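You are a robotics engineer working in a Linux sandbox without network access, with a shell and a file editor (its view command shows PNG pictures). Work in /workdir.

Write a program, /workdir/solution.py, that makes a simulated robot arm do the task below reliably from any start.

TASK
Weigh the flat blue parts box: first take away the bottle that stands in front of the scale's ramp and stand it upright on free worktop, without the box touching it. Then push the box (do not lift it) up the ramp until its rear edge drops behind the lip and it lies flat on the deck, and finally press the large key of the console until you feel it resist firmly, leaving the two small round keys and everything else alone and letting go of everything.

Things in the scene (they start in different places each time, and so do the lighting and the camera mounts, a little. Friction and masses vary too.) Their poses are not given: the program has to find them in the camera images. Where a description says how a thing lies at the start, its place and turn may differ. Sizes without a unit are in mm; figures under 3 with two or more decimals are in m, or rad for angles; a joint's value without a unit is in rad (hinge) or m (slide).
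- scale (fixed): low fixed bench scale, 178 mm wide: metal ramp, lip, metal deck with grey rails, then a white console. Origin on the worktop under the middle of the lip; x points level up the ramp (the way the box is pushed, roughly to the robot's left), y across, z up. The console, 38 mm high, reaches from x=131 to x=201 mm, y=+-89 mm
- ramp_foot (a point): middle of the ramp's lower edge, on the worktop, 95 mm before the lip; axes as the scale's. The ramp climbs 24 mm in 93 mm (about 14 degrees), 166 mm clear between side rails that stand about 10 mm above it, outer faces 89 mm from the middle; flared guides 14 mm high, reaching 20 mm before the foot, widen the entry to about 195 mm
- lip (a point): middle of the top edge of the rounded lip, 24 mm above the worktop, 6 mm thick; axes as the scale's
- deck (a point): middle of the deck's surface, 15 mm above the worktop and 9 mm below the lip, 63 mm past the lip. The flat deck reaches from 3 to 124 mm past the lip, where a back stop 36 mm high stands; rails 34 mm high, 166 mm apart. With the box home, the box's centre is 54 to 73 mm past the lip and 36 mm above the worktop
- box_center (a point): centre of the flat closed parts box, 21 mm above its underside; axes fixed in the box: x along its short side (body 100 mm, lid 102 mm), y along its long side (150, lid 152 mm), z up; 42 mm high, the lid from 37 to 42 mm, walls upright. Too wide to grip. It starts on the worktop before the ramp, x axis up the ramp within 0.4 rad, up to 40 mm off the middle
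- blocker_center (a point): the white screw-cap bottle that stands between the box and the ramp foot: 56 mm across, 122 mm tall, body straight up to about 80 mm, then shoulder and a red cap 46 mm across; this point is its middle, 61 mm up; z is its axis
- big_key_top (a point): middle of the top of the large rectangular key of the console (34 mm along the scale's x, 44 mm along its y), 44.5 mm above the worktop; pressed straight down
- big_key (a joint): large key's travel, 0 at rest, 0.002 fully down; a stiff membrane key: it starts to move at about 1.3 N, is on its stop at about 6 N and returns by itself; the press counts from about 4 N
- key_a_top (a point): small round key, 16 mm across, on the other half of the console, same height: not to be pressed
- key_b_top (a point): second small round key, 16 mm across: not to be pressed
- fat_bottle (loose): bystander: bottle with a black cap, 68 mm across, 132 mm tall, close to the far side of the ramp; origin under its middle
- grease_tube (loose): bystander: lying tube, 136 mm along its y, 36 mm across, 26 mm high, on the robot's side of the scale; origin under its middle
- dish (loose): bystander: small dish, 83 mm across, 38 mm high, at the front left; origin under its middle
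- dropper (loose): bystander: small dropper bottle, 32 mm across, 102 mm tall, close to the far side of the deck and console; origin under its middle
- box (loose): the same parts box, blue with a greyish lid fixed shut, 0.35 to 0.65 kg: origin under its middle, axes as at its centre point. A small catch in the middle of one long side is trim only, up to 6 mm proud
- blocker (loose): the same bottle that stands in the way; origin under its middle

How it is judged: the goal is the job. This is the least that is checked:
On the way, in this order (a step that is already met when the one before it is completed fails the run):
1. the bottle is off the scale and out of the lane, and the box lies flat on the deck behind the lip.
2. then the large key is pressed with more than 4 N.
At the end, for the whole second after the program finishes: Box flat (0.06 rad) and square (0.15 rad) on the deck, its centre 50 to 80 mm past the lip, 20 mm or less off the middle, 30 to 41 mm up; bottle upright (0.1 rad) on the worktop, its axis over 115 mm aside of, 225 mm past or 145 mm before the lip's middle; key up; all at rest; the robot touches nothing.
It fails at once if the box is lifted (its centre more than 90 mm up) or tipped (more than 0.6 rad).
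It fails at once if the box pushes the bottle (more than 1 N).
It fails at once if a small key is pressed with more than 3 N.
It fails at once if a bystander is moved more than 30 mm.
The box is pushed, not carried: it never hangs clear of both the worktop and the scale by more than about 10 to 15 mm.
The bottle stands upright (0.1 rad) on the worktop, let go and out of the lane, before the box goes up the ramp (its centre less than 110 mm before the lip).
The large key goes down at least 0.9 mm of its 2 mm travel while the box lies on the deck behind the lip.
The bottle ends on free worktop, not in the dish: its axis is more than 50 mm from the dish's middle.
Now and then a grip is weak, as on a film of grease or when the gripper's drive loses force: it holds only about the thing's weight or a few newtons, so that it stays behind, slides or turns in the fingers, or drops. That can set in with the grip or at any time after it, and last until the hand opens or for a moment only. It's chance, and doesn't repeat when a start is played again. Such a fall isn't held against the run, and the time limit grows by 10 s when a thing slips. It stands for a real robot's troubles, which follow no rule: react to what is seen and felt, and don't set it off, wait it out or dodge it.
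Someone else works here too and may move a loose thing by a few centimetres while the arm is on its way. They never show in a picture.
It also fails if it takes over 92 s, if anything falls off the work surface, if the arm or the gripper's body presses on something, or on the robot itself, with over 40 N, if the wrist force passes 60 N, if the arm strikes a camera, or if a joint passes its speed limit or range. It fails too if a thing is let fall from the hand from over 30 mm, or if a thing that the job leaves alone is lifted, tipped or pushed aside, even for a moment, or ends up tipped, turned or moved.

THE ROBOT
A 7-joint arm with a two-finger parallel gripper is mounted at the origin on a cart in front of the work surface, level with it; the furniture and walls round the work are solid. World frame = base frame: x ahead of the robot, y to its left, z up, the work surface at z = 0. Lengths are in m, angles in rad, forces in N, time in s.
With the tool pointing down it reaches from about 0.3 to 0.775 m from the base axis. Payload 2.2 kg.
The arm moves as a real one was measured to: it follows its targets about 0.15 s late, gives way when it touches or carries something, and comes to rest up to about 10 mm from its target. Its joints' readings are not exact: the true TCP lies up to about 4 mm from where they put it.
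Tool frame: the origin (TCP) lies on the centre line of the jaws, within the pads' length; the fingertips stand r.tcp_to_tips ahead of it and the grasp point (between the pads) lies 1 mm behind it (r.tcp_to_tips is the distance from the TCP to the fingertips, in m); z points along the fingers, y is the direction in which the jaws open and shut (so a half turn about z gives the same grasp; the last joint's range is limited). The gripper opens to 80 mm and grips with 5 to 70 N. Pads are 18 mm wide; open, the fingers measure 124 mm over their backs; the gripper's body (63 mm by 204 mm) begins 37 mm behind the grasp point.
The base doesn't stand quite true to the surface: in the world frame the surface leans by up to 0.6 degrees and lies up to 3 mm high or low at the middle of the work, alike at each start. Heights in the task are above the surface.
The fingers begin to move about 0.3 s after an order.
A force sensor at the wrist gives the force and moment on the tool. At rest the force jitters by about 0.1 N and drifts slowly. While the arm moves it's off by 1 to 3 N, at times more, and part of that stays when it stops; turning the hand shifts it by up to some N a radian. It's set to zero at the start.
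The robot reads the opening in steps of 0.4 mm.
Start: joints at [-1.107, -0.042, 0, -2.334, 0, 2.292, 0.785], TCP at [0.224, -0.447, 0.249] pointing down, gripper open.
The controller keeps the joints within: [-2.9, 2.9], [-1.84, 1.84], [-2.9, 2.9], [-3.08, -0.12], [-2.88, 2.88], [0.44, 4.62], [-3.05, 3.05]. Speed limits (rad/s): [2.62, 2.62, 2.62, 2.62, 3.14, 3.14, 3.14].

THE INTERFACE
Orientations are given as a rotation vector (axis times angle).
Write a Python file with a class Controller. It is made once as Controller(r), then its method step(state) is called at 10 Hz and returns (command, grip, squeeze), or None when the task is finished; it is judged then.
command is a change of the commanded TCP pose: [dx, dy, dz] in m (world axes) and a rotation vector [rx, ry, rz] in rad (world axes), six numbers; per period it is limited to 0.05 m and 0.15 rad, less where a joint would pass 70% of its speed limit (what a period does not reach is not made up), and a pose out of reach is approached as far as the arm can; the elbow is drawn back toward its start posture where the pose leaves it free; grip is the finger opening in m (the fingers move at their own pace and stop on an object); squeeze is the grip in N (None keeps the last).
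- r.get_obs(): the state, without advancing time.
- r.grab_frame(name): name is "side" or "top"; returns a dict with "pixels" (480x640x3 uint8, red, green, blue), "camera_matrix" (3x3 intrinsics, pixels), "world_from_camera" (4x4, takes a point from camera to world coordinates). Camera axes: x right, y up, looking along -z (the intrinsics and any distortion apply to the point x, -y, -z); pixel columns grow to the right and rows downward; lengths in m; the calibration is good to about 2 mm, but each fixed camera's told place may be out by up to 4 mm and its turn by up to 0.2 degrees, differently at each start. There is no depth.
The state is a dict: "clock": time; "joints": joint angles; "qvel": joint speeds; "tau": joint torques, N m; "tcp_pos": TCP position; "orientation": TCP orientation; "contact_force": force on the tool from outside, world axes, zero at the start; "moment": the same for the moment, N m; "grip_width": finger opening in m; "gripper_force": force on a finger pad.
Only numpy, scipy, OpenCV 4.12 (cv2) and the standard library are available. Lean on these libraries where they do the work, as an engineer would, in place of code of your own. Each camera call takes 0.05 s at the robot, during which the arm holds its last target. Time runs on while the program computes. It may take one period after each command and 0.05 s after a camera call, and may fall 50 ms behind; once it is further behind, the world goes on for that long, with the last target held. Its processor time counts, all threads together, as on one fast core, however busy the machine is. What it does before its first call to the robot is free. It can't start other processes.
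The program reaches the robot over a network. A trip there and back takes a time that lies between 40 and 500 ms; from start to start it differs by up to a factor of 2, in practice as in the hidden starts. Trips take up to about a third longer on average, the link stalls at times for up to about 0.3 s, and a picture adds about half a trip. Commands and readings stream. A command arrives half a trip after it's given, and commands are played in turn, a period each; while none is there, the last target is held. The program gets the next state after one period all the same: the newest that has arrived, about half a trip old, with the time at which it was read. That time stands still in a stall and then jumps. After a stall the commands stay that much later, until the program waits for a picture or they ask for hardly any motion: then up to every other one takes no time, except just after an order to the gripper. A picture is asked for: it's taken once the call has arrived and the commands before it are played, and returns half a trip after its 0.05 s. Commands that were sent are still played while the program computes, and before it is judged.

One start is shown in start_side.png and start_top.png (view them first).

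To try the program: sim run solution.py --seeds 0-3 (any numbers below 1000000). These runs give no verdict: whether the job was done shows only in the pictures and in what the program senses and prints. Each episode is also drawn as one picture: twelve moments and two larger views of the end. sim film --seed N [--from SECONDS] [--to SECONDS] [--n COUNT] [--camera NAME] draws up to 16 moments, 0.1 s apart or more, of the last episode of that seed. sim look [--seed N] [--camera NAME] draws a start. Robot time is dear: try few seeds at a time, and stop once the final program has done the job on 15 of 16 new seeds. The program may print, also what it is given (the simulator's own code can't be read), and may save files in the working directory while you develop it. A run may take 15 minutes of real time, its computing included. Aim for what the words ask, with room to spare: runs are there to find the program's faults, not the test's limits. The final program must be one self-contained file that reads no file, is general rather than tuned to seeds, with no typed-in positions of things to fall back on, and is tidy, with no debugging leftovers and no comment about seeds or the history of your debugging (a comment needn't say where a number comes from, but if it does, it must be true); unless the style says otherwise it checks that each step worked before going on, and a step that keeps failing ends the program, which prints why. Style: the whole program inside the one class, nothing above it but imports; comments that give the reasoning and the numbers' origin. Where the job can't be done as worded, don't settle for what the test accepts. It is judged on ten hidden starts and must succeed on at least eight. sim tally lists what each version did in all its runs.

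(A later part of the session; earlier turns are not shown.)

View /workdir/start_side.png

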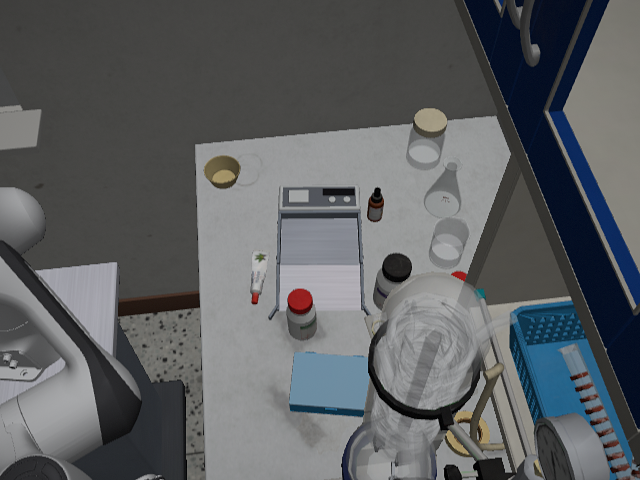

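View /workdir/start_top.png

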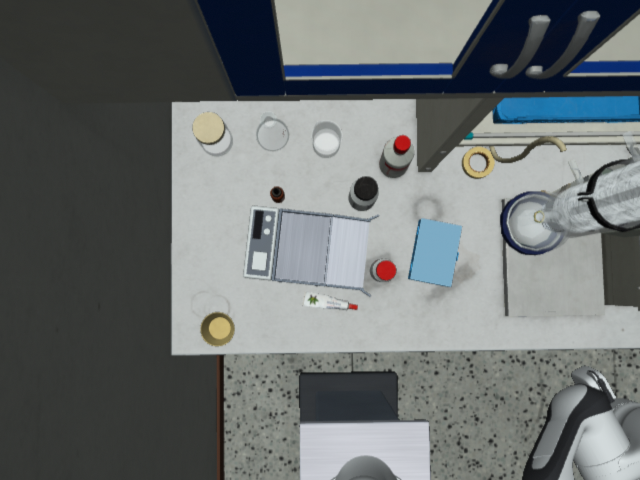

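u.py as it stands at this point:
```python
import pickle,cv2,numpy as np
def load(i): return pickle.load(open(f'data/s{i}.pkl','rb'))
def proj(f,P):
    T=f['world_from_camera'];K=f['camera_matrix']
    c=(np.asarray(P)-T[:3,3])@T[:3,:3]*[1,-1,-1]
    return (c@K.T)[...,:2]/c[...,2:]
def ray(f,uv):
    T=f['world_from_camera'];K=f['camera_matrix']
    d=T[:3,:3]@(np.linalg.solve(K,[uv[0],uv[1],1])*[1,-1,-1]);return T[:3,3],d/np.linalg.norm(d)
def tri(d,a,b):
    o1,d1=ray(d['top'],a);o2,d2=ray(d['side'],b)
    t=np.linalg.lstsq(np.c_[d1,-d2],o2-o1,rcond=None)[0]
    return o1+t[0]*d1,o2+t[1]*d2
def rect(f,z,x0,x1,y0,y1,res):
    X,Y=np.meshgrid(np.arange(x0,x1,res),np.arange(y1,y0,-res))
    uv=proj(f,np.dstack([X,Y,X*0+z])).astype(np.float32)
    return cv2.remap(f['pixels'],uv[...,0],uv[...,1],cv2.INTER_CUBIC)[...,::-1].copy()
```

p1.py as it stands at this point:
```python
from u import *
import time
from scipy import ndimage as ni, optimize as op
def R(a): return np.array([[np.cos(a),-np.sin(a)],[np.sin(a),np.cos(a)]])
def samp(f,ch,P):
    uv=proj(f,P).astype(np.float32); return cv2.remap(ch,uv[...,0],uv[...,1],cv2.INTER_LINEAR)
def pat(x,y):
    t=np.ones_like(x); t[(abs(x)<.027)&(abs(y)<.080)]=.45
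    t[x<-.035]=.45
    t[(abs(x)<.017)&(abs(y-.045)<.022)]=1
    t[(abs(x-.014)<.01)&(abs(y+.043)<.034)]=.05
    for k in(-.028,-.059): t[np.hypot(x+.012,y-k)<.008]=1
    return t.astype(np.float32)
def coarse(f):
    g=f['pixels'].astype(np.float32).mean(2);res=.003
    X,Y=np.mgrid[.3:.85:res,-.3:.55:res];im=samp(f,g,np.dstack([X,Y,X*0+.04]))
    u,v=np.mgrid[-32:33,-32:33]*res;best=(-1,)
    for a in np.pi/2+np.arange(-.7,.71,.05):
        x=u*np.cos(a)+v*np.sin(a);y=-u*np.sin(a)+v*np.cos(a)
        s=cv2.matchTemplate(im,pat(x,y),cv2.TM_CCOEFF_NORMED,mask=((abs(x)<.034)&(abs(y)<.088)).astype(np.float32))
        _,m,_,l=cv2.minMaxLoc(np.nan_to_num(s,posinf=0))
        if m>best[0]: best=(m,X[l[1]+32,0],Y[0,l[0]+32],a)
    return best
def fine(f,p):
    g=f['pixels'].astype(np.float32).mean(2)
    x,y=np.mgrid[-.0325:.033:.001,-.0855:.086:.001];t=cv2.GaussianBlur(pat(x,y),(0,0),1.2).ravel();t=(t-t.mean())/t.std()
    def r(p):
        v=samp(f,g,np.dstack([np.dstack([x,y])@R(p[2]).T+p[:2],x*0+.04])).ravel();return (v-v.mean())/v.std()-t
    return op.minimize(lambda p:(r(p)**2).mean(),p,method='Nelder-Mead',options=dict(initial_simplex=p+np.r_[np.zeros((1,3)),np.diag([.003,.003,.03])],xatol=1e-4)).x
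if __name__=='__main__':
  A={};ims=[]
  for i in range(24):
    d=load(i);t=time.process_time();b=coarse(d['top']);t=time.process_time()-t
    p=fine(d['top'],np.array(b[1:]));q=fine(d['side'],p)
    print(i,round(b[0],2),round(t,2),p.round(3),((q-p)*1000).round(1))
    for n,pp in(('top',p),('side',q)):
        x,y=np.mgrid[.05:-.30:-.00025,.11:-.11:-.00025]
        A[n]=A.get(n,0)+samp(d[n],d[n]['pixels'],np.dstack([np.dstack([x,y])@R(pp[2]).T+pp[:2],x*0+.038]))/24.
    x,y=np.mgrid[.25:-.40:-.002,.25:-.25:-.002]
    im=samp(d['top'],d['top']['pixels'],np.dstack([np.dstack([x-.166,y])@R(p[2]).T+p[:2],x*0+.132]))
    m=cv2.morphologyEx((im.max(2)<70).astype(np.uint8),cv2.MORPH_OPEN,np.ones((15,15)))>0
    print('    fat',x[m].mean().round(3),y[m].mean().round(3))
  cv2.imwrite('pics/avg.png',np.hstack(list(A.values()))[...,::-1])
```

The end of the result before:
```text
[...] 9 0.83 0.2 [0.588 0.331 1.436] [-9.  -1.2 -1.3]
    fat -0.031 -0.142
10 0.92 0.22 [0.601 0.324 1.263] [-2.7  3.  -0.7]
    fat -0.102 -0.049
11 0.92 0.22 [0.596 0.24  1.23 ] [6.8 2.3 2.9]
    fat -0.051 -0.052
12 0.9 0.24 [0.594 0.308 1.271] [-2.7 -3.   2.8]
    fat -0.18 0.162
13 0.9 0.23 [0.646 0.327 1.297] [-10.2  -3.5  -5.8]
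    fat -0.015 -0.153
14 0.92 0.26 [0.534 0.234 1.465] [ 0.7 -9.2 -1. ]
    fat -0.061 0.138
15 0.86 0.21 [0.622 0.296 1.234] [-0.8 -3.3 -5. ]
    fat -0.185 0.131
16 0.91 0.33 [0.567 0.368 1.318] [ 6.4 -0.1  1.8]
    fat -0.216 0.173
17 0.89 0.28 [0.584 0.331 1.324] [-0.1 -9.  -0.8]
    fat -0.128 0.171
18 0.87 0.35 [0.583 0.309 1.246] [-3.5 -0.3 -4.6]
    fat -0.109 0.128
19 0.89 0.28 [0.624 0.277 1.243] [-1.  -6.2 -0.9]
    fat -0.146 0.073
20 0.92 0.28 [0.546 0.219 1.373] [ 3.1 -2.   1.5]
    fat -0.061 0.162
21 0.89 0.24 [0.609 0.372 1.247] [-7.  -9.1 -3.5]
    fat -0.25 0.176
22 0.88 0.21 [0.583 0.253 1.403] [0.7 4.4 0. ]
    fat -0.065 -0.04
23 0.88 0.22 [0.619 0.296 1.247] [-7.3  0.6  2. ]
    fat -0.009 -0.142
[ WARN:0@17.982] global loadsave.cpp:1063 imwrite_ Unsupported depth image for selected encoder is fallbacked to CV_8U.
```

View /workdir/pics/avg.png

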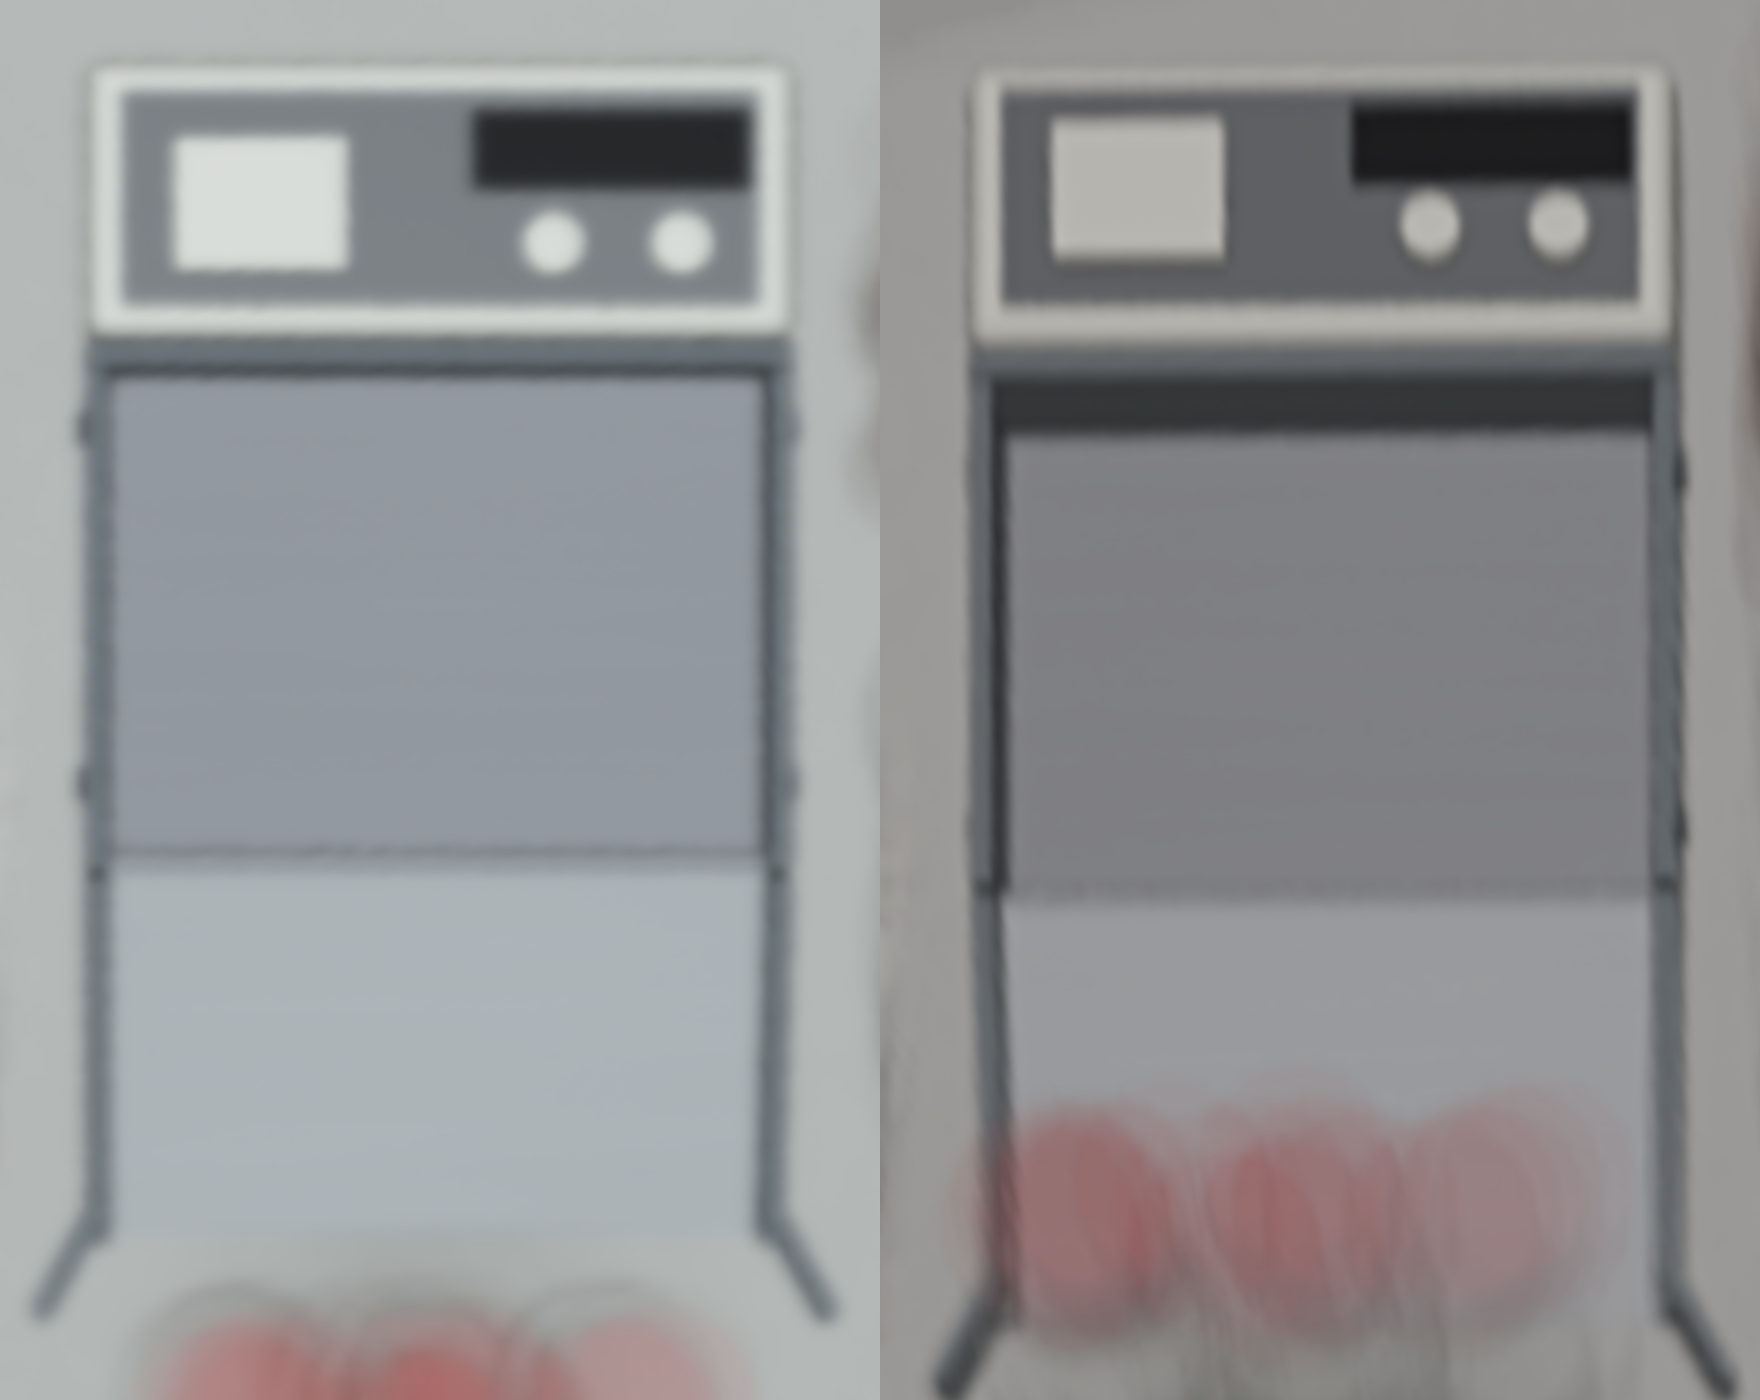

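```bash
cd /workdir; cat > p2.py <<'E'
from p1 import *
ims=[]
for i in range(24):
    d=load(i);f=d['top'];p=fine(f,np.array(coarse(f)[1:]));o=p[:2]-R(p[2])@[.166,0]
    res=.0025
    X,Y=np.mgrid[.28:.88:res,-.42:.52:res];W=np.dstack([X,Y]);S=(W-o)@R(p[2])
    im=samp(f,f['pixels'],np.dstack([X,Y,X*0]))
    L=np.log(im.astype(np.float32)+8)
    g=ni.gaussian_gradient_magnitude(L.mean(2),1)
    dev=L-np.median(L,(0,1))
    occ=(g>.022)|(abs(dev.mean(2))>.4)|(np.ptp(dev,axis=2)>.15)
    occ|=(abs(S[...,0]-.053)<.148)&(abs(S[...,1])<.089)
    lab,n=ni.label(ni.binary_opening(~occ,iterations=3));occ=lab!=np.bincount(lab[lab>0]).argmax()
    c=ni.distance_transform_edt(~occ)*res
    b=(im[...,2].astype(int)-im[...,0]>45)&(abs(S[...,1])<.2)&(Y>-.3)
    im2=samp(f,f['pixels'],np.dstack([X,Y,X*0+.112])).astype(int);r=ni.binary_opening((im2[...,0]-im2[...,1]>50)&(abs(S[...,1])<.12),iterations=4)
    print(i,o.round(3),round(p[2],2),'box',S[b].mean(0).round(3),W[b].mean(0).round(3),'bottle',S[r].mean(0).round(3))
    v=im.copy();v[occ]=v[occ]*[1,.5,.5]
    rr=np.hypot(X,Y)
    ok=(c>.055)&(rr>.35)&(rr<.72)&((abs(S[...,1])>.16)|(S[...,0]>.25))
    v[ok]=np.c_[c[ok]*0,np.minimum(255,c[ok]*2800),c[ok]*0]
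    ims.append(v[::-1,::-1,::-1])
cv2.imwrite('pics/occ.png',np.vstack([np.hstack(ims[k*4:k*4+4]) for k in range(6)]))
E
python3 p2.py
```

View /workdir/pics/occ.png

```text
0 [0.573 0.099] 1.22 box [-0.253  0.033] [ 0.456 -0.128] bottle [-0.137  0.047]
1 [0.542 0.201] 1.49 box [-0.259 -0.001] [ 0.521 -0.058] bottle [-0.131 -0.049]
2 [0.569 0.047] 1.25 box [-0.258  0.019] [ 0.469 -0.191] bottle [-0.137  0.015]
3 [0.548 0.073] 1.38 box [-0.266 -0.002] [ 0.501 -0.189] bottle [-0.131 -0.041]
4 [0.554 0.141] 1.24 box [-0.255 -0.006] [ 0.477 -0.102] bottle [-0.129  0.006]
5 [0.595 0.127] 1.3 box [-0.264 -0.006] [ 0.53  -0.129] bottle [-0.135  0.053]
6 [0.551 0.176] 1.33 box [-0.249  0.013] [ 0.479 -0.063] bottle [-0.135 -0.039]
7 [0.54  0.216] 1.29 box [-0.259  0.032] [ 0.437 -0.024] bottle [-0.131 -0.005]
8 [0.55  0.198] 1.44 box [-0.252 -0.005] [ 0.522 -0.052] bottle [-0.135 -0.005]
9 [0.565 0.166] 1.44 box [-0.254  0.032] [ 0.499 -0.082] bottle [-0.138 -0.009]
10 [0.55  0.166] 1.26 box [-0.256 -0.021] [ 0.493 -0.085] bottle [-0.132  0.049]
11 [0.541 0.084] 1.23 box [-0.263  0.033] [ 0.421 -0.153] bottle [-0.13   0.015]
12 [0.545 0.149] 1.27 box [-0.259 -0.015] [ 0.483 -0.103] bottle [-0.13   0.042]
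13 [0.601 0.167] 1.3 box [-0.264  0.036] [ 0.495 -0.077] bottle [-0.134  0.058]
14 [0.516 0.069] 1.47 box [-0.257  0.008] [ 0.481 -0.186] bottle [-0.136  0.007]
15 [0.568 0.14 ] 1.23 box [-0.256 -0.022] [ 0.504 -0.109] bottle [-0.136  0.055]
16 [0.525 0.207] 1.32 box [-0.254 -0.03 ] [ 0.491 -0.046] bottle [-0.135  0.037]
17 [0.544 0.17 ] 1.32 box [-0.262 -0.004] [ 0.483 -0.085] bottle [-0.131 -0.05 ]
18 [0.53  0.152] 1.25 box [-0.249  0.009] [ 0.442 -0.081] bottle [-0.134 -0.038]
19 [0.571 0.12 ] 1.24 box [-0.26  0.02] [ 0.468 -0.119] bottle [-0.132  0.047]
20 [0.513 0.057] 1.37 box [-0.263 -0.024] [ 0.485 -0.206] bottle [-0.132 -0.006]
21 [0.556 0.215] 1.25 box [-0.255  0.039] [ 0.438 -0.014] bottle [-0.132  0.024]
22 [0.556 0.089] 1.4 box [-0.26   0.039] [ 0.474 -0.161] bottle [-0.139  0.004]
23 [0.567 0.138] 1.25 box [-0.255  0.027] [ 0.46  -0.094] bottle [-0.131 -0.005]
```

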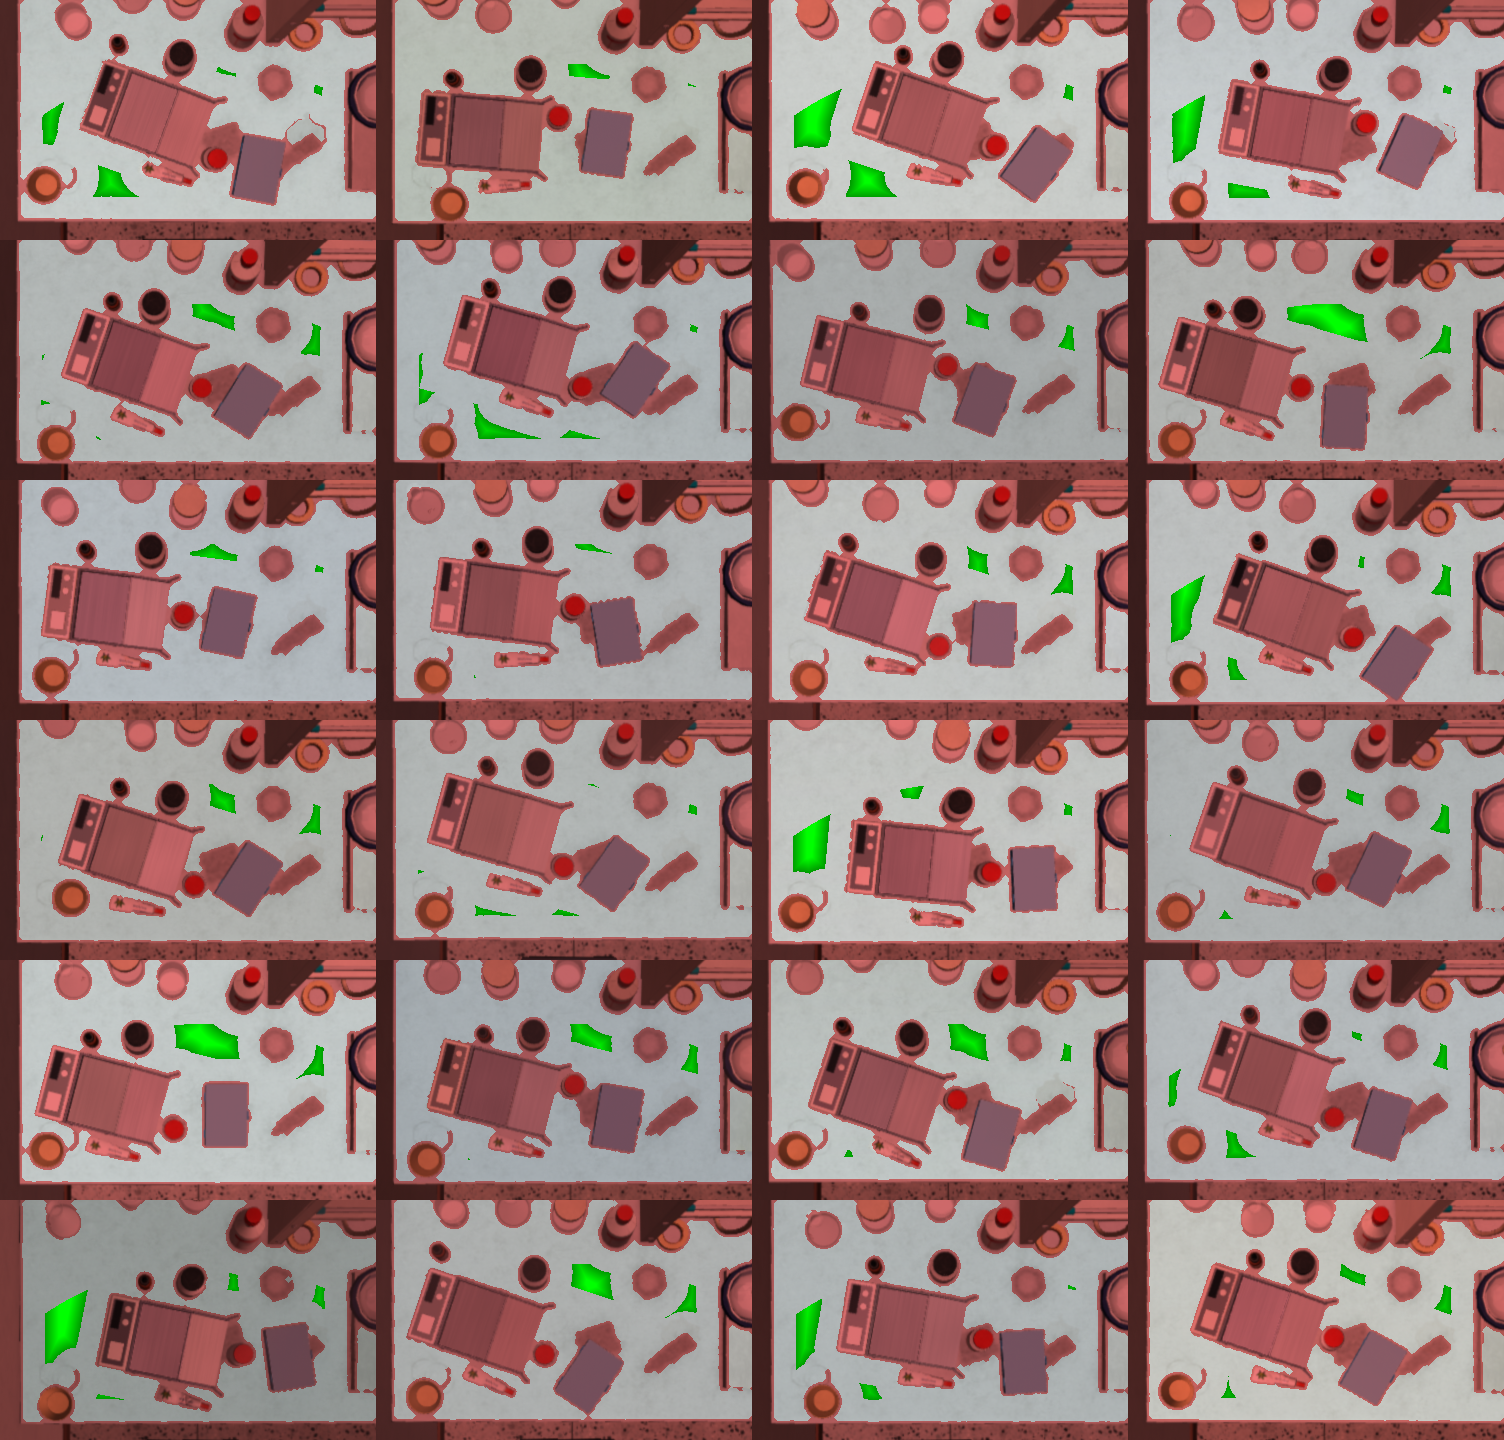

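```bash
cd /workdir; cat > solution.py <<'E'
import cv2
import numpy as np
from scipy import ndimage, optimize
from scipy.spatial.transform import Rotation


class Controller:
    """Clear the bottle away, push the box onto the scale, press the large key."""

    class Failed(Exception):
        """A step that cannot be made to work."""

    DT = 0.1
    CONSOLE_X = 0.166
    KEY = np.array([0.164, 0.045])
    KEY_TOP = 0.0445
    BOX_HALF = np.array([0.051, 0.076])
    BOX_HEIGHT = 0.042
    DECK_HEIGHT = 0.015
    BOTTLE_RADIUS = 0.028
    CAP_WIDTH = 0.046
    CAP_HEIGHT = 0.112
    OPEN = 0.08
    PAD_HALF = 0.009
    HAND_HALF = np.array([0.032, 0.102])

    def __init__(self, r):
        self.r = r
        self.tips = r.tcp_to_tips
        self.grip, self.squeeze = self.OPEN, 40.0
        self.shift = {"top": np.zeros(3), "side": np.zeros(3)}
        self.bias = np.zeros(3)
        self.sent = None
        self.job = self.run()
        cv2.setNumThreads(1)

    def step(self, state):
        self.state = state
        if self.sent is None:
            turn = Rotation.from_rotvec(state["orientation"])
            self.sent = (np.array(state["tcp_pos"]), turn)
            ahead = turn.apply([1, 0, 0])
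            self.goal = np.r_[state["tcp_pos"], np.arctan2(ahead[1], ahead[0]), 0.0]
        try:
            next(self.job)
        except StopIteration:
            return None
        except self.Failed as why:
            print("Stopped:", why)
            return None
        place = self.goal[:3] + self.bias
        turn = Rotation.from_euler("ZYX", [self.goal[3], self.goal[4], np.pi])
        command = np.r_[place - self.sent[0], (turn * self.sent[1].inv()).as_rotvec()]
        self.sent = (place, turn)
        return command, self.grip, self.squeeze

    # ---------------------------------------------------------------- geometry

    @staticmethod
    def rot(angle):
        c, s = np.cos(angle), np.sin(angle)
        return np.array([[c, -s], [s, c]])

    def out_of(self, pose, xy):
        return np.asarray(xy) @ self.rot(pose[2]).T + pose[:2]

    def into(self, pose, xy):
        return (np.asarray(xy) - pose[:2]) @ self.rot(pose[2])

    def gap(self, pose, half, xy):
        return np.linalg.norm(np.maximum(abs(self.into(np.asarray(pose), xy)) - half, 0), axis=-1)

    @staticmethod
    def grid(x0, x1, y0, y1, cell):
        return np.dstack(np.mgrid[x0:x1:cell, y0:y1:cell])

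    # ------------------------------------------------------------------ vision

    def picture(self, name):
        frame = dict(self.r.grab_frame(name), name=name)
        frame["pixels"] = frame["pixels"].astype(np.float32)
        return frame

    def eye(self, frame):
        return frame["world_from_camera"][:3, 3] + self.shift[frame["name"]]

    def sample(self, frame, xy, z, pose=None):
        xy = self.out_of(self.scale if pose is None else pose, xy)
        points = np.dstack([xy, np.broadcast_to(z, xy.shape[:2])])
        local = (points - self.eye(frame)) @ frame["world_from_camera"][:3, :3] * [1, -1, -1]
        uv = (local @ frame["camera_matrix"].T / local[..., 2:]).astype(np.float32)
        return cv2.remap(frame["pixels"], uv[..., 0], uv[..., 1], cv2.INTER_LINEAR)

    def console_pattern(self, xy, parallax=0.0):
        def patch(points, centre, half):
            return np.all(abs(points - centre) < half, axis=-1)

        xy = xy + [self.CONSOLE_X, 0]
        grey = np.ones(xy.shape[:2], np.float32)
        grey[patch(xy, [self.CONSOLE_X, 0], [0.027, 0.080])] = 0.55
        grey[patch(xy, [0.178, -0.043], [0.010, 0.035])] = 0.15
        grey[patch(xy - parallax, self.KEY, [0.017, 0.022])] = 1
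        for y in (-0.028, -0.060):
            grey[np.linalg.norm(xy - parallax - [0.154, y], axis=-1) < 0.008] = 1
        return grey

    def search_console(self, frame):
        cell, half = 0.004, 24
        world = self.grid(0.25, 0.9, -0.4, 0.6, cell)
        grey = self.sample(frame, world, 0.04, np.zeros(3)).mean(2)
        window = self.grid(-half, half + 1, -half, half + 1, 1) * cell
        found = []
        for yaw in np.pi / 2 + np.arange(-0.9, 0.91, 0.06):
            local = window @ self.rot(yaw)
            mask = np.all(abs(local) < [0.034, 0.088], axis=-1).astype(np.float32)
            match = cv2.matchTemplate(grey, self.console_pattern(local), cv2.TM_CCOEFF_NORMED, mask=mask)
            _, score, _, (col, row) = cv2.minMaxLoc(np.where(abs(match) <= 1, match, 0))
            found.append((score, *world[row + half, col + half], yaw))
        return np.array(max(found)[1:])

    def fit_console(self, frame, pose):
        local = self.grid(-0.0315, 0.032, -0.0845, 0.085, 0.001)
        eye = self.eye(frame)
        parallax = -self.into(pose, eye[:2]) * 0.006 / eye[2]
        pattern = cv2.GaussianBlur(self.console_pattern(local, parallax), (0, 0), 1.2).ravel()

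        def mismatch(trial):
            return -np.corrcoef(pattern, self.sample(frame, local, 0.0385, trial)[..., 1].ravel())[0, 1]

        simplex = pose + np.vstack([np.zeros(3), np.diag([0.004, 0.004, 0.03])])
        fit = optimize.minimize(mismatch, pose, method="Nelder-Mead",
                                options={"initial_simplex": simplex, "xatol": 2e-4})
        return fit.x, -fit.fun

    def find_scale(self):
        for _ in range(3):
            top, side = self.picture("top"), self.picture("side")
            by_top, top_score = self.fit_console(top, self.search_console(top))
            by_side, side_score = self.fit_console(side, by_top)
            if min(top_score, side_score) > 0.75:
                break
        else:
            raise self.Failed("the scale's console is not to be found in both pictures")
        console = by_top + [0.5, 0.35, 0.5] * (by_side - by_top)
        self.shift["top"][:2] = (console - by_top)[:2]
        self.shift["side"][:2] = (console - by_side)[:2]
        self.scale = np.r_[self.out_of(console, [-self.CONSOLE_X, 0]), console[2]]
        return top, side

    @staticmethod
    def blobs(mask, trim):
        disc = cv2.getStructuringElement(cv2.MORPH_ELLIPSE, (trim, trim))
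        count, labels = cv2.connectedComponents(cv2.morphologyEx(mask.astype(np.uint8), cv2.MORPH_OPEN, disc))
        return [labels == k for k in range(1, count)]

    def see_cap(self, frame, near, reach=0.1):
        cell = 0.001
        area = self.grid(-reach, reach, -reach, reach, cell) + near
        rgb = self.sample(frame, area, self.CAP_HEIGHT)
        caps = []
        for blob in self.blobs(rgb[..., 0] > 1.6 * rgb[..., 1:].max(2) + 10, 7):
            size = np.ptp(area[blob], axis=0)
            if size.min() > 0.85 * self.CAP_WIDTH and size.max() < 1.5 * self.CAP_WIDTH:
                caps.append(area[blob].mean(0))
        return min(caps, key=lambda cap: np.linalg.norm(cap - near), default=None)

    def see_box(self, frame, floor=0.0):
        def blueness(xy, z):
            rgb = self.sample(frame, xy, z)
            return rgb[..., 2] - rgb[..., 0], rgb[..., 2]

        lid = floor + self.BOX_HEIGHT
        area = self.grid(-0.45, 0.16, -0.22, 0.22, 0.002)
        excess, blue = blueness(area, lid)
        blob = max(self.blobs(excess > np.maximum(0.23 * blue, 20), 5), key=np.sum, default=None)
        if blob is None:
            return None
        centre, size, degrees = cv2.minAreaRect(area[blob].astype(np.float32))
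        yaw = np.radians(degrees + (90 if size[0] > size[1] else 0))
        pose = np.r_[centre, (yaw + np.pi / 2) % np.pi - np.pi / 2]

        count = 24
        normals = np.repeat([[1, 0], [0, 1], [-1, 0], [0, -1]], count, axis=0)
        along = np.tile(np.linspace(-0.85, 0.85, count), 4)[:, None]
        outline = (normals + along * normals[:, ::-1]) * self.BOX_HALF
        eye = self.eye(frame)
        slant = np.sum((self.into(pose, self.into(self.scale, eye[:2])) - outline) * normals, 1) / eye[2]
        wall_shows = slant * self.BOX_HEIGHT > 0.001
        outline = outline - 0.001 * normals * wall_shows[:, None]
        heights = np.where(wall_shows, floor, lid)[:, None]
        for reach in (0.024, 0.008):
            steps = np.arange(-reach, reach, 0.0005)
            probes = self.out_of(pose, outline[:, None] + steps[:, None] * normals[:, None])
            fall = -ndimage.gaussian_filter1d(blueness(probes, heights)[0], 3, axis=1, order=1)
            clear = fall.max(1) > 0.3 * np.percentile(fall.max(1), 75)
            edge = probes[np.arange(len(probes)), fall.argmax(1)]

            def misses(trial):
                return np.sum((self.into(trial, edge) - outline) * normals, 1) * clear

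            pose = optimize.least_squares(misses, pose, loss="cauchy", f_scale=reach / 10,
                                          x_scale=[1, 1, 15]).x
        seen = (clear & (abs(misses(pose)) < 0.003)).reshape(4, count).mean(1)
        return pose if np.sort(seen)[1] > 0.3 and seen.mean() > 0.5 else None

    def map_worktop(self, frame):
        self.cell = 0.0025
        self.map = self.grid(-0.48, 0.44, -0.36, 0.32, self.cell)
        shade = np.log(self.sample(frame, self.map, 0.0) + 8)
        slope = ndimage.gaussian_gradient_magnitude(shade.mean(2), 1)
        tint = shade - np.median(shade, axis=(0, 1))
        taken = (slope > 0.05) | (abs(tint.mean(2)) > 0.45) | (np.ptp(tint, axis=2) > 0.15)
        taken = ndimage.binary_dilation(taken, iterations=8, mask=slope > 0.022)
        taken &= self.gap(self.box, self.BOX_HALF, self.map) > 0.025
        taken &= np.linalg.norm(self.map - self.bottle, axis=-1) > 0.055
        on_scale = self.gap([0.053, 0, 0], [0.148, 0.089], self.map)
        on_guides = self.gap([-0.105, 0.094, 0], [0.010, 0.010], np.dstack([self.map[..., 0], abs(self.map[..., 1])]))
        taken |= (on_scale == 0) | (on_guides == 0)
        free = np.any([b for b in self.blobs(~taken, 7) if b.sum() * self.cell ** 2 > 0.012], axis=0)
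        others = ~free & (np.minimum(on_scale, on_guides) > 0.015)
        self.room = ndimage.distance_transform_edt(free) * self.cell
        self.room_tall = ndimage.distance_transform_edt(~(others & (self.map[..., 1] < -0.1))) * self.cell

    def read_map(self, layer, xy):
        index = np.moveaxis((xy - self.map[0, 0]) / self.cell, -1, 0)
        return ndimage.map_coordinates(layer, index, order=1, mode="nearest")

    # ---------------------------------------------------------------- planning

    def push_start(self, side, standoff):
        """Hand pose (x, y, yaw) behind the box (side 0) or beside it (side +-1)."""
        if side:
            place = [0, side * (self.BOX_HALF[1] + self.PAD_HALF + standoff)]
            return np.r_[self.out_of(self.box, place), self.box[2] - np.pi / 2]
        place = [-(self.BOX_HALF[0] + self.PAD_HALF + standoff), 0.02]
        return np.r_[self.out_of(self.box, place), self.box[2]]

    def room_from_hand(self, xy):
        gaps = [self.gap([-0.17, 0.02, 0], [0.22, 0.11], xy),
                self.gap([*self.KEY, 0], self.HAND_HALF, xy),
                self.gap(self.push_start(0, 0.02), self.HAND_HALF, xy),
                self.gap(self.push_start(np.sign(self.box[1]), 0.02), self.HAND_HALF, xy),
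                self.gap(self.box, self.BOX_HALF, xy) - 0.03]
        return np.min(gaps, axis=0) - self.BOTTLE_RADIUS

    def plan_carry(self):
        spots = self.map[::4, ::4].reshape(-1, 2)
        reach = np.linalg.norm(self.out_of(self.scale, spots), axis=1)
        spots = spots[(reach > 0.35) & (reach < 0.73) & (spots[:, 0] > -0.4)]
        ends = [self.read_map(self.room_tall, spots + [x, 0]) - self.HAND_HALF[0] for x in (-0.07, 0.07)]
        margin = np.min([self.read_map(self.room, spots) - self.BOTTLE_RADIUS,
                         self.room_from_hand(spots), *ends], axis=0)
        best = np.argmax(np.minimum(margin, 0.05) - 0.08 * np.linalg.norm(spots - self.bottle, axis=1))
        if margin[best] < 0.01:
            raise self.Failed("there is no free worktop for the bottle")
        spot = spots[best]
        vias = spots[::3]
        routes = np.concatenate([np.linspace(self.bottle, vias, 20), np.linspace(vias, spot, 20)])
        lengths = np.linalg.norm(np.gradient(routes, axis=0), axis=-1)
        to_box = self.gap(self.box, self.BOX_HALF, routes)
        cost = (1 + 200 * np.maximum(0.04 - self.read_map(self.room, routes), 0)
                + 600 * np.maximum(0.05 - to_box, 0)
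                + 5000 * np.maximum(0.055 - self.read_map(self.room_tall, routes), 0))
        best = np.argmin(np.sum(cost * lengths, axis=0))
        low = to_box[:, best].min() > 0.042 and routes[:, best, 0].max() < -0.08
        return vias[best], spot, 0.028 if low else 0.06

    # ------------------------------------------------------------------ motion

    def world(self, xy, z, yaw, tilt=0.0):
        return np.r_[self.out_of(self.scale, xy), z, self.scale[2] + yaw, tilt]

    def here(self):
        return self.into(self.scale, self.state["tcp_pos"][:2])

    def wait(self, seconds):
        end = self.state["clock"] + seconds
        for _ in range(round(seconds / self.DT)):
            yield
        while self.state["clock"] < end - self.DT / 2:
            yield

    def move(self, target, speed=0.25, stop=None):
        start = self.goal
        change = target - start
        seconds = max(np.linalg.norm(change[:3]) / speed, np.linalg.norm(change[3:]) / 1.2, self.DT)
        pace = np.convolve(np.ones(int(np.ceil(seconds / self.DT))), np.ones(4 if speed > 0.05 else 1))
        for share in np.cumsum(pace) / pace.sum():
            if stop and stop():
                return False
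            self.goal = start + share * change
            yield
        return True

    def move_z(self, z, speed=0.2, stop=None):
        return (yield from self.move(np.r_[self.goal[:2], z, self.goal[3:]], speed, stop))

    def rest(self):
        yield from self.wait(0.4)
        for _ in range(15):
            if abs(self.state["qvel"]).max() < 0.02:
                break
            yield

    def settle(self, tolerance=0.002):
        yield from self.rest()
        for _ in range(3):
            error = self.goal[:3] - self.state["tcp_pos"]
            if np.linalg.norm(error) < tolerance:
                break
            self.bias = np.clip(self.bias + error, -0.015, 0.015)
            yield from self.rest()

    def set_grip(self, opening):
        self.grip = opening
        yield from self.wait(0.6)
        for _ in range(10):
            before = self.state["grip_width"]
            yield from self.wait(0.2)
            if abs(self.state["grip_width"] - before) < 0.0005:
                break

    def tare(self):
        self.force_zero = np.array(self.state["contact_force"])

    def force(self):
        felt = self.state["contact_force"] - self.force_zero
        return np.r_[felt[:2] @ self.rot(self.scale[2]), felt[2]]

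    # ----------------------------------------------------------------- the job

    def run(self):
        top, side = self.find_scale()
        self.box = self.see_box(top)
        self.bottle = self.see_cap(top, np.array([-0.14, 0]), 0.14)
        self.map_worktop(top)
        yield from self.move(self.world(self.bottle, 0.19, 0), 0.35)
        yield from self.rest()
        self.bottle = self.see_cap(self.picture("side"), self.bottle)
        via, spot, lift = self.plan_carry()
        yield from self.move(self.world(self.bottle, 0.145, 0))
        yield from self.settle()
        yield from self.move_z(0.11, 0.08)
        yield from self.settle()
        yield from self.set_grip(0)
        yield from self.move_z(0.11 + lift, 0.1)
        yield from self.rest()
        yield from self.move(self.world(via, 0.11 + lift, -np.pi / 2), 0.15)
        yield from self.move(self.world(spot, 0.11 + lift, -np.pi / 2), 0.15)
        yield from self.move_z(0.12, 0.1)
        yield from self.settle()
        self.tare()
        yield from self.move_z(0.10, 0.015, lambda: self.force()[2] > 3)
        yield from self.set_grip(self.OPEN)
        yield from self.move_z(0.19)
        self.see_cap(self.picture("side"), spot)
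        side = np.sign(self.box[1])
        if abs(self.box[1]) > 0.01:
            p = self.push_start(side, 0.02)
            self.grip = 0.05
            yield from self.move(self.world(p[:2], 0.17, p[2]))
            yield from self.move_z(0.07)
            yield from self.settle()
            self.see_box(self.picture("top"))
            yield from self.move_z(0.028, 0.1)
            p = self.push_start(side, 0.0)
            yield from self.move(self.world(p[:2], 0.028, p[2]), 0.05)
            yield from self.move(self.world(p[:2] - [0, self.box[1]], 0.028, p[2]), 0.04)
            yield from self.settle()
            self.box[1] = 0
            p = self.push_start(side, 0.015)
            yield from self.move(self.world(p[:2], 0.028, p[2]), 0.1)
            yield from self.move_z(0.17)
        self.grip = self.OPEN
        p = self.push_start(0, 0.02)
        yield from self.move(self.world(p[:2], 0.17, p[2]))
        yield from self.move_z(0.07)
        yield from self.rest()
        self.box = self.see_box(self.picture("top"))
        p = self.push_start(0, 0.02)
        yield from self.move(self.world(p[:2], 0.07, p[2]))
        yield from self.move_z(0.028, 0.1)
        yield from self.settle()
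        self.tare()
        p = self.push_start(0, 0.0)
        yield from self.move(self.world(p[:2], 0.028, p[2]), 0.05)
        hard = lambda: np.linalg.norm(self.force()) > 25
        for x, z in ((-0.235, 0.028), (-0.14, 0.028), (-0.06, 0.044), (0.008, 0.044)):
            yield from self.move(self.world([x, 0.02], z, 0), 0.04, hard)
            yield from self.settle()
            self.see_box(self.picture("top"))
            self.see_box(self.picture("side"))
        yield from self.move(self.world([-0.01, 0.02], 0.046, 0), 0.1)
        yield from self.move_z(0.15)
        self.grip = 0
        yield from self.move(self.world(self.KEY, 0.15, 0))
        yield from self.move_z(0.07)
        yield from self.settle()
        self.see_box(self.picture("top"), 0.015)
        self.see_box(self.picture("side"), 0.015)
        self.tare()
        yield from self.move_z(0.03, 0.012, lambda: self.force()[2] > 7)
        yield from self.wait(0.8)
        yield from self.move_z(0.15)
E
cat > dbg_tail.py <<'E'


import pickle, time
_Base = Controller
class Controller(_Base):
    def __init__(s, r):
        super().__init__(r); s.L=[]; s.F=[]
    def picture(s,n):
        f=super().picture(n); s.F.append(dict(f,pixels=f['pixels'].astype(np.uint8),t=s.state['clock'])); return f
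    def step(s, st):
        try: o=super().step(st)
        except Exception:
            import traceback; print(traceback.format_exc()); o=None
        s.L.append((dict(st),s.goal.copy(),s.bias.copy(),s.grip))
        if o is None:
            f='data/l_%d.pkl'%time.time_ns(); print(f)
            pickle.dump(dict(L=s.L,F=s.F,scale=s.scale,shift=s.shift),open(f,'wb'))
        return o
def _fmt(o):
    if isinstance(o,tuple): return ' '.join(map(_fmt,o))
    if isinstance(o,dict): return o.get('name','')
    if isinstance(o,(np.ndarray,float)): return str(np.round(np.array(o)*1000,1))
    return str(o)
def _wrap(n):
    import inspect
    b=getattr(_Base,n)
    def f(s,*a,**k):
        o=b(s,*a,**k); print('%.1f'%s.state['clock'],n,_fmt(a[:1]),_fmt(o),'| tcp',_fmt(s.here())); return o
    def g(s,*a,**k):
        t=s.state['clock']; o=yield from b(s,*a,**k); print('%.1f-%.1f'%(t,s.state['clock']),n,_fmt(o)); return o
    setattr(Controller,n,g if inspect.isgeneratorfunction(b) else f)
for _n in 'see_cap see_box plan_carry see_bottle see_lid grasp_bottle carry_bottle push_sideways push_home press_key stand_up locate_bottle feel_worktop'.split():
    if hasattr(_Base,_n): _wrap(_n)
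E
cat > go.sh <<'E'
cat solution.py dbg_tail.py $2 > dbg.py; sim run dbg.py --seeds $1 > run.log; python3 - <<'P'
import re,os
t=open('run.log').read()
for b in re.split(r'(?m)^(?=seed \d+:)',t):
    m=re.search(r'seed (\d+):.*?(data/l_\d+.pkl)',b,re.S)
    if m: os.rename(m[2],f'data/log{m[1]}.pkl')
print(re.sub(r'.*data/l_.*\n','',t))
P
E
cat > show.py <<'E'
import sys,pickle,numpy as np
from scipy.spatial.transform import Rotation as Ro
d=pickle.load(open(f'data/log{sys.argv[1]}.pkl','rb'));a,b,k=map(float,sys.argv[2:5]);sc=d['scale']
R=Ro.from_euler('z',sc[2]).as_matrix();o=np.r_[sc[:2],0]
f=lambda v,p=0:' '.join('%5.*f'%(p,x) for x in v)
for st,g,bi,gr in d['L'][::int(k)]:
    if a<=st['clock']<=b:
        e=(Ro.from_rotvec(st['orientation'])*Ro.from_euler('ZYX',[g[3],g[4],np.pi]).inv()).as_rotvec()@R
        print('%5.2f'%st['clock'],'g',f((g[:3]-o)@R*1e3),'b',f(bi@R*1e3),'p',f((st['tcp_pos']-o)@R*1e3,1),'r',f(e*1e3),'F',f(st['contact_force']@R,1),'w %.1f %.0f v%.2f'%(st['grip_width']*1e3,st['gripper_force'],abs(st['qvel']).max()))
E
cat > off.py <<'E'
from u import *
from solution import Controller
import time
class Rb:
    tcp_to_tips=.008
    def __init__(s,d): s.d=d
    def grab_frame(s,n): return s.d[n]
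ims=[];np.set_printoptions(suppress=True)
m=lambda v:None if v is None else (v*1000).round(1)
for i in range(24):
    c=Controller(Rb(load(i)));t=time.process_time();top,side=c.find_scale()
    c.box=c.see_box(top);c.bottle=c.see_cap(top,np.array([-.14,0]),.14);c.map_worktop(top);via,spot,lift=c.plan_carry()
    print(i,'%.2f'%(time.process_time()-t),m(c.box),m(c.see_box(side)),m(c.bottle),m(c.see_cap(side,c.bottle)),m(spot),lift,m(c.room_from_hand(spot)),m(c.read_map(c.room,spot[None])))
    v=c.sample(top,c.map,0.);v[c.room==0]*=[1,.5,.5];v=v.astype(np.uint8)
    P=((np.array([c.bottle,via,spot])-c.map[0,0])/.0025).astype(np.int32)[:,::-1]
    cv2.polylines(v,[P.copy()],0,(0,200,0),2);cv2.circle(v,tuple(map(int,P[2])),11,(0,0,255),2)
    ims.append(v[::-1,::-1,::-1])
cv2.imwrite('pics/occ.png',np.vstack([np.hstack(ims[k*6:k*6+6]) for k in range(4)]))
E
python3 off.py
```

View /workdir/pics/occ.png

```text
0 0.59 [-248.6   36.3  153. ] [-247.6   35.1  159.1] [-136.8   48.7] [-136.6   47.6] [-250. -170.] 0.028 52.0 [107.5]
1 0.63 [-255.3    2.1  -68.7] [-255.     2.6  -66.6] [-131.8  -48.1] [-131.   -47.5] [-230. -170.] 0.028 36.0 [57.7]
2 0.56 [-251.9   23.2 -317.9] [-252.6   20.8 -311.9] [-136.7   16.8] [-137.2   15.7] [-200. -160.] 0.028 40.8 [96.5]
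3 0.57 [-260.1    2.1 -243.5] [-257.6    2.5 -240.6] [-130.9  -39.7] [-129.2  -38.6] [-250. -180.] 0.028 40.3 [83.9]
4 0.57 [-250.3   -0.4 -235.4] [-251.4   -3.2 -228.7] [-129.4    8. ] [-128.1    7.5] [-290. -200.] 0.028 38.3 [97.6]
5 0.59 [-259.     0.7 -327.1] [-261.    -1.9 -320.6] [-135.    54.9] [-136.5   54.1] [ 60. 220.] 0.06 62.6 [73.6]
6 0.50 [-245.7   16.1 -123.5] [-247.1   17.5 -126.6] [-135.8  -37.6] [-136.7  -36.1] [-260. -170.] 0.028 52.0 [94.]
7 0.39 [-255.4   33.   216.8] [-256.6   34.1  220. ] [-131.    -3.8] [-131.8   -3.1] [-160. -170.] 0.028 52.0 [79.1]
8 0.59 [-247.8   -0.2  -94.9] [-247.8    0.1  -95.2] [-135.3   -2.8] [-130.7   -2. ] [-400. -180.] 0.028 37.0 [82.7]
9 0.52 [-250.3   36.9  286.6] [-250.1   35.1  295.3] [-139.    -6.6] [-136.9   -8.5] [-360. -160.] 0.028 42.0 [92.8]
10 0.59 [-252.8  -17.4  230. ] [-254.4  -18.5  236. ] [-132.3   51. ] [-129.1   51.5] [-200. -210.] 0.028 34.5 [53.9]
11 0.57 [-257.9   37.  -264.3] [-260.3   35.  -261.4] [-129.7   16.5] [-127.1   16.7] [-210. -170.] 0.028 52.0 [111.]
12 0.36 [-254.9  -10.1 -280.4] [-255.9  -12.6 -273.5] [-129.6   44.5] [-130.5   42.9] [-300. -210.] 0.028 39.6 [99.1]
13 0.40 [-259.8   38.6 -353.7] [-260.4   37.8 -352.3] [-134.6   58.2] [-134.3   57.4] [-330. -160.] 0.028 42.0 [100.]
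14 0.38 [-251.2   10.4  146.3] [-249.7   10.6  149.1] [-136.4    7.6] [-135.6    7.8] [-240. -170.] 0.028 46.1 [85.6]
15 0.42 [-252.2  -17.5 -115.8] [-251.3  -17.5 -112.8] [-136.7   56.4] [-136.1   56.2] [ 80. 210.] 0.06 53.7 [65.]
16 0.50 [-251.9  -24.9  241.7] [-251.4  -25.1  244.3] [-136.1   39.5] [-136.6   38.9] [-400. -200.] 0.028 55.7 [94.]
17 0.61 [-257.     0.2   70.6] [-256.3   -0.3   76.1] [-132.   -48.1] [-130.9  -48.2] [-220. -180.] 0.028 48.4 [74.6]
18 0.61 [-244.5   12.1   46.3] [-247.4   10.9   50.8] [-134.9  -36.6] [-136.4  -36.9] [-180. -170.] 0.028 51.0 [86.8]
19 0.61 [-254.9   23.9   17.4] [-255.6   22.9   21.4] [-131.7   48.3] [-132.5   48.3] [-260. -170.] 0.028 52.0 [112.6]
20 0.60 [-255.6  -22.3  331.3] [-253.3  -22.   336. ] [-132.5   -5.8] [-130.9   -5.6] [290. -10.] 0.06 66.0 [80.]
21 0.61 [-252.2   41.2 -278.3] [-250.7   40.  -273.7] [-132.4   25.1] [-131.3   24. ] [-240. -170.] 0.028 52.0 [107.4]
22 0.56 [-254.    41.8  231.3] [-255.6   41.9  231. ] [-139.1    6.3] [-136.1    6.4] [-270. -160.] 0.028 42.0 [67.5]
23 0.63 [-250.5   32.4 -204.2] [-250.9   28.8 -195.8] [-131.7   -2.4] [-131.    -4.4] [-280. -170.] 0.028 52.0 [102.5]
```

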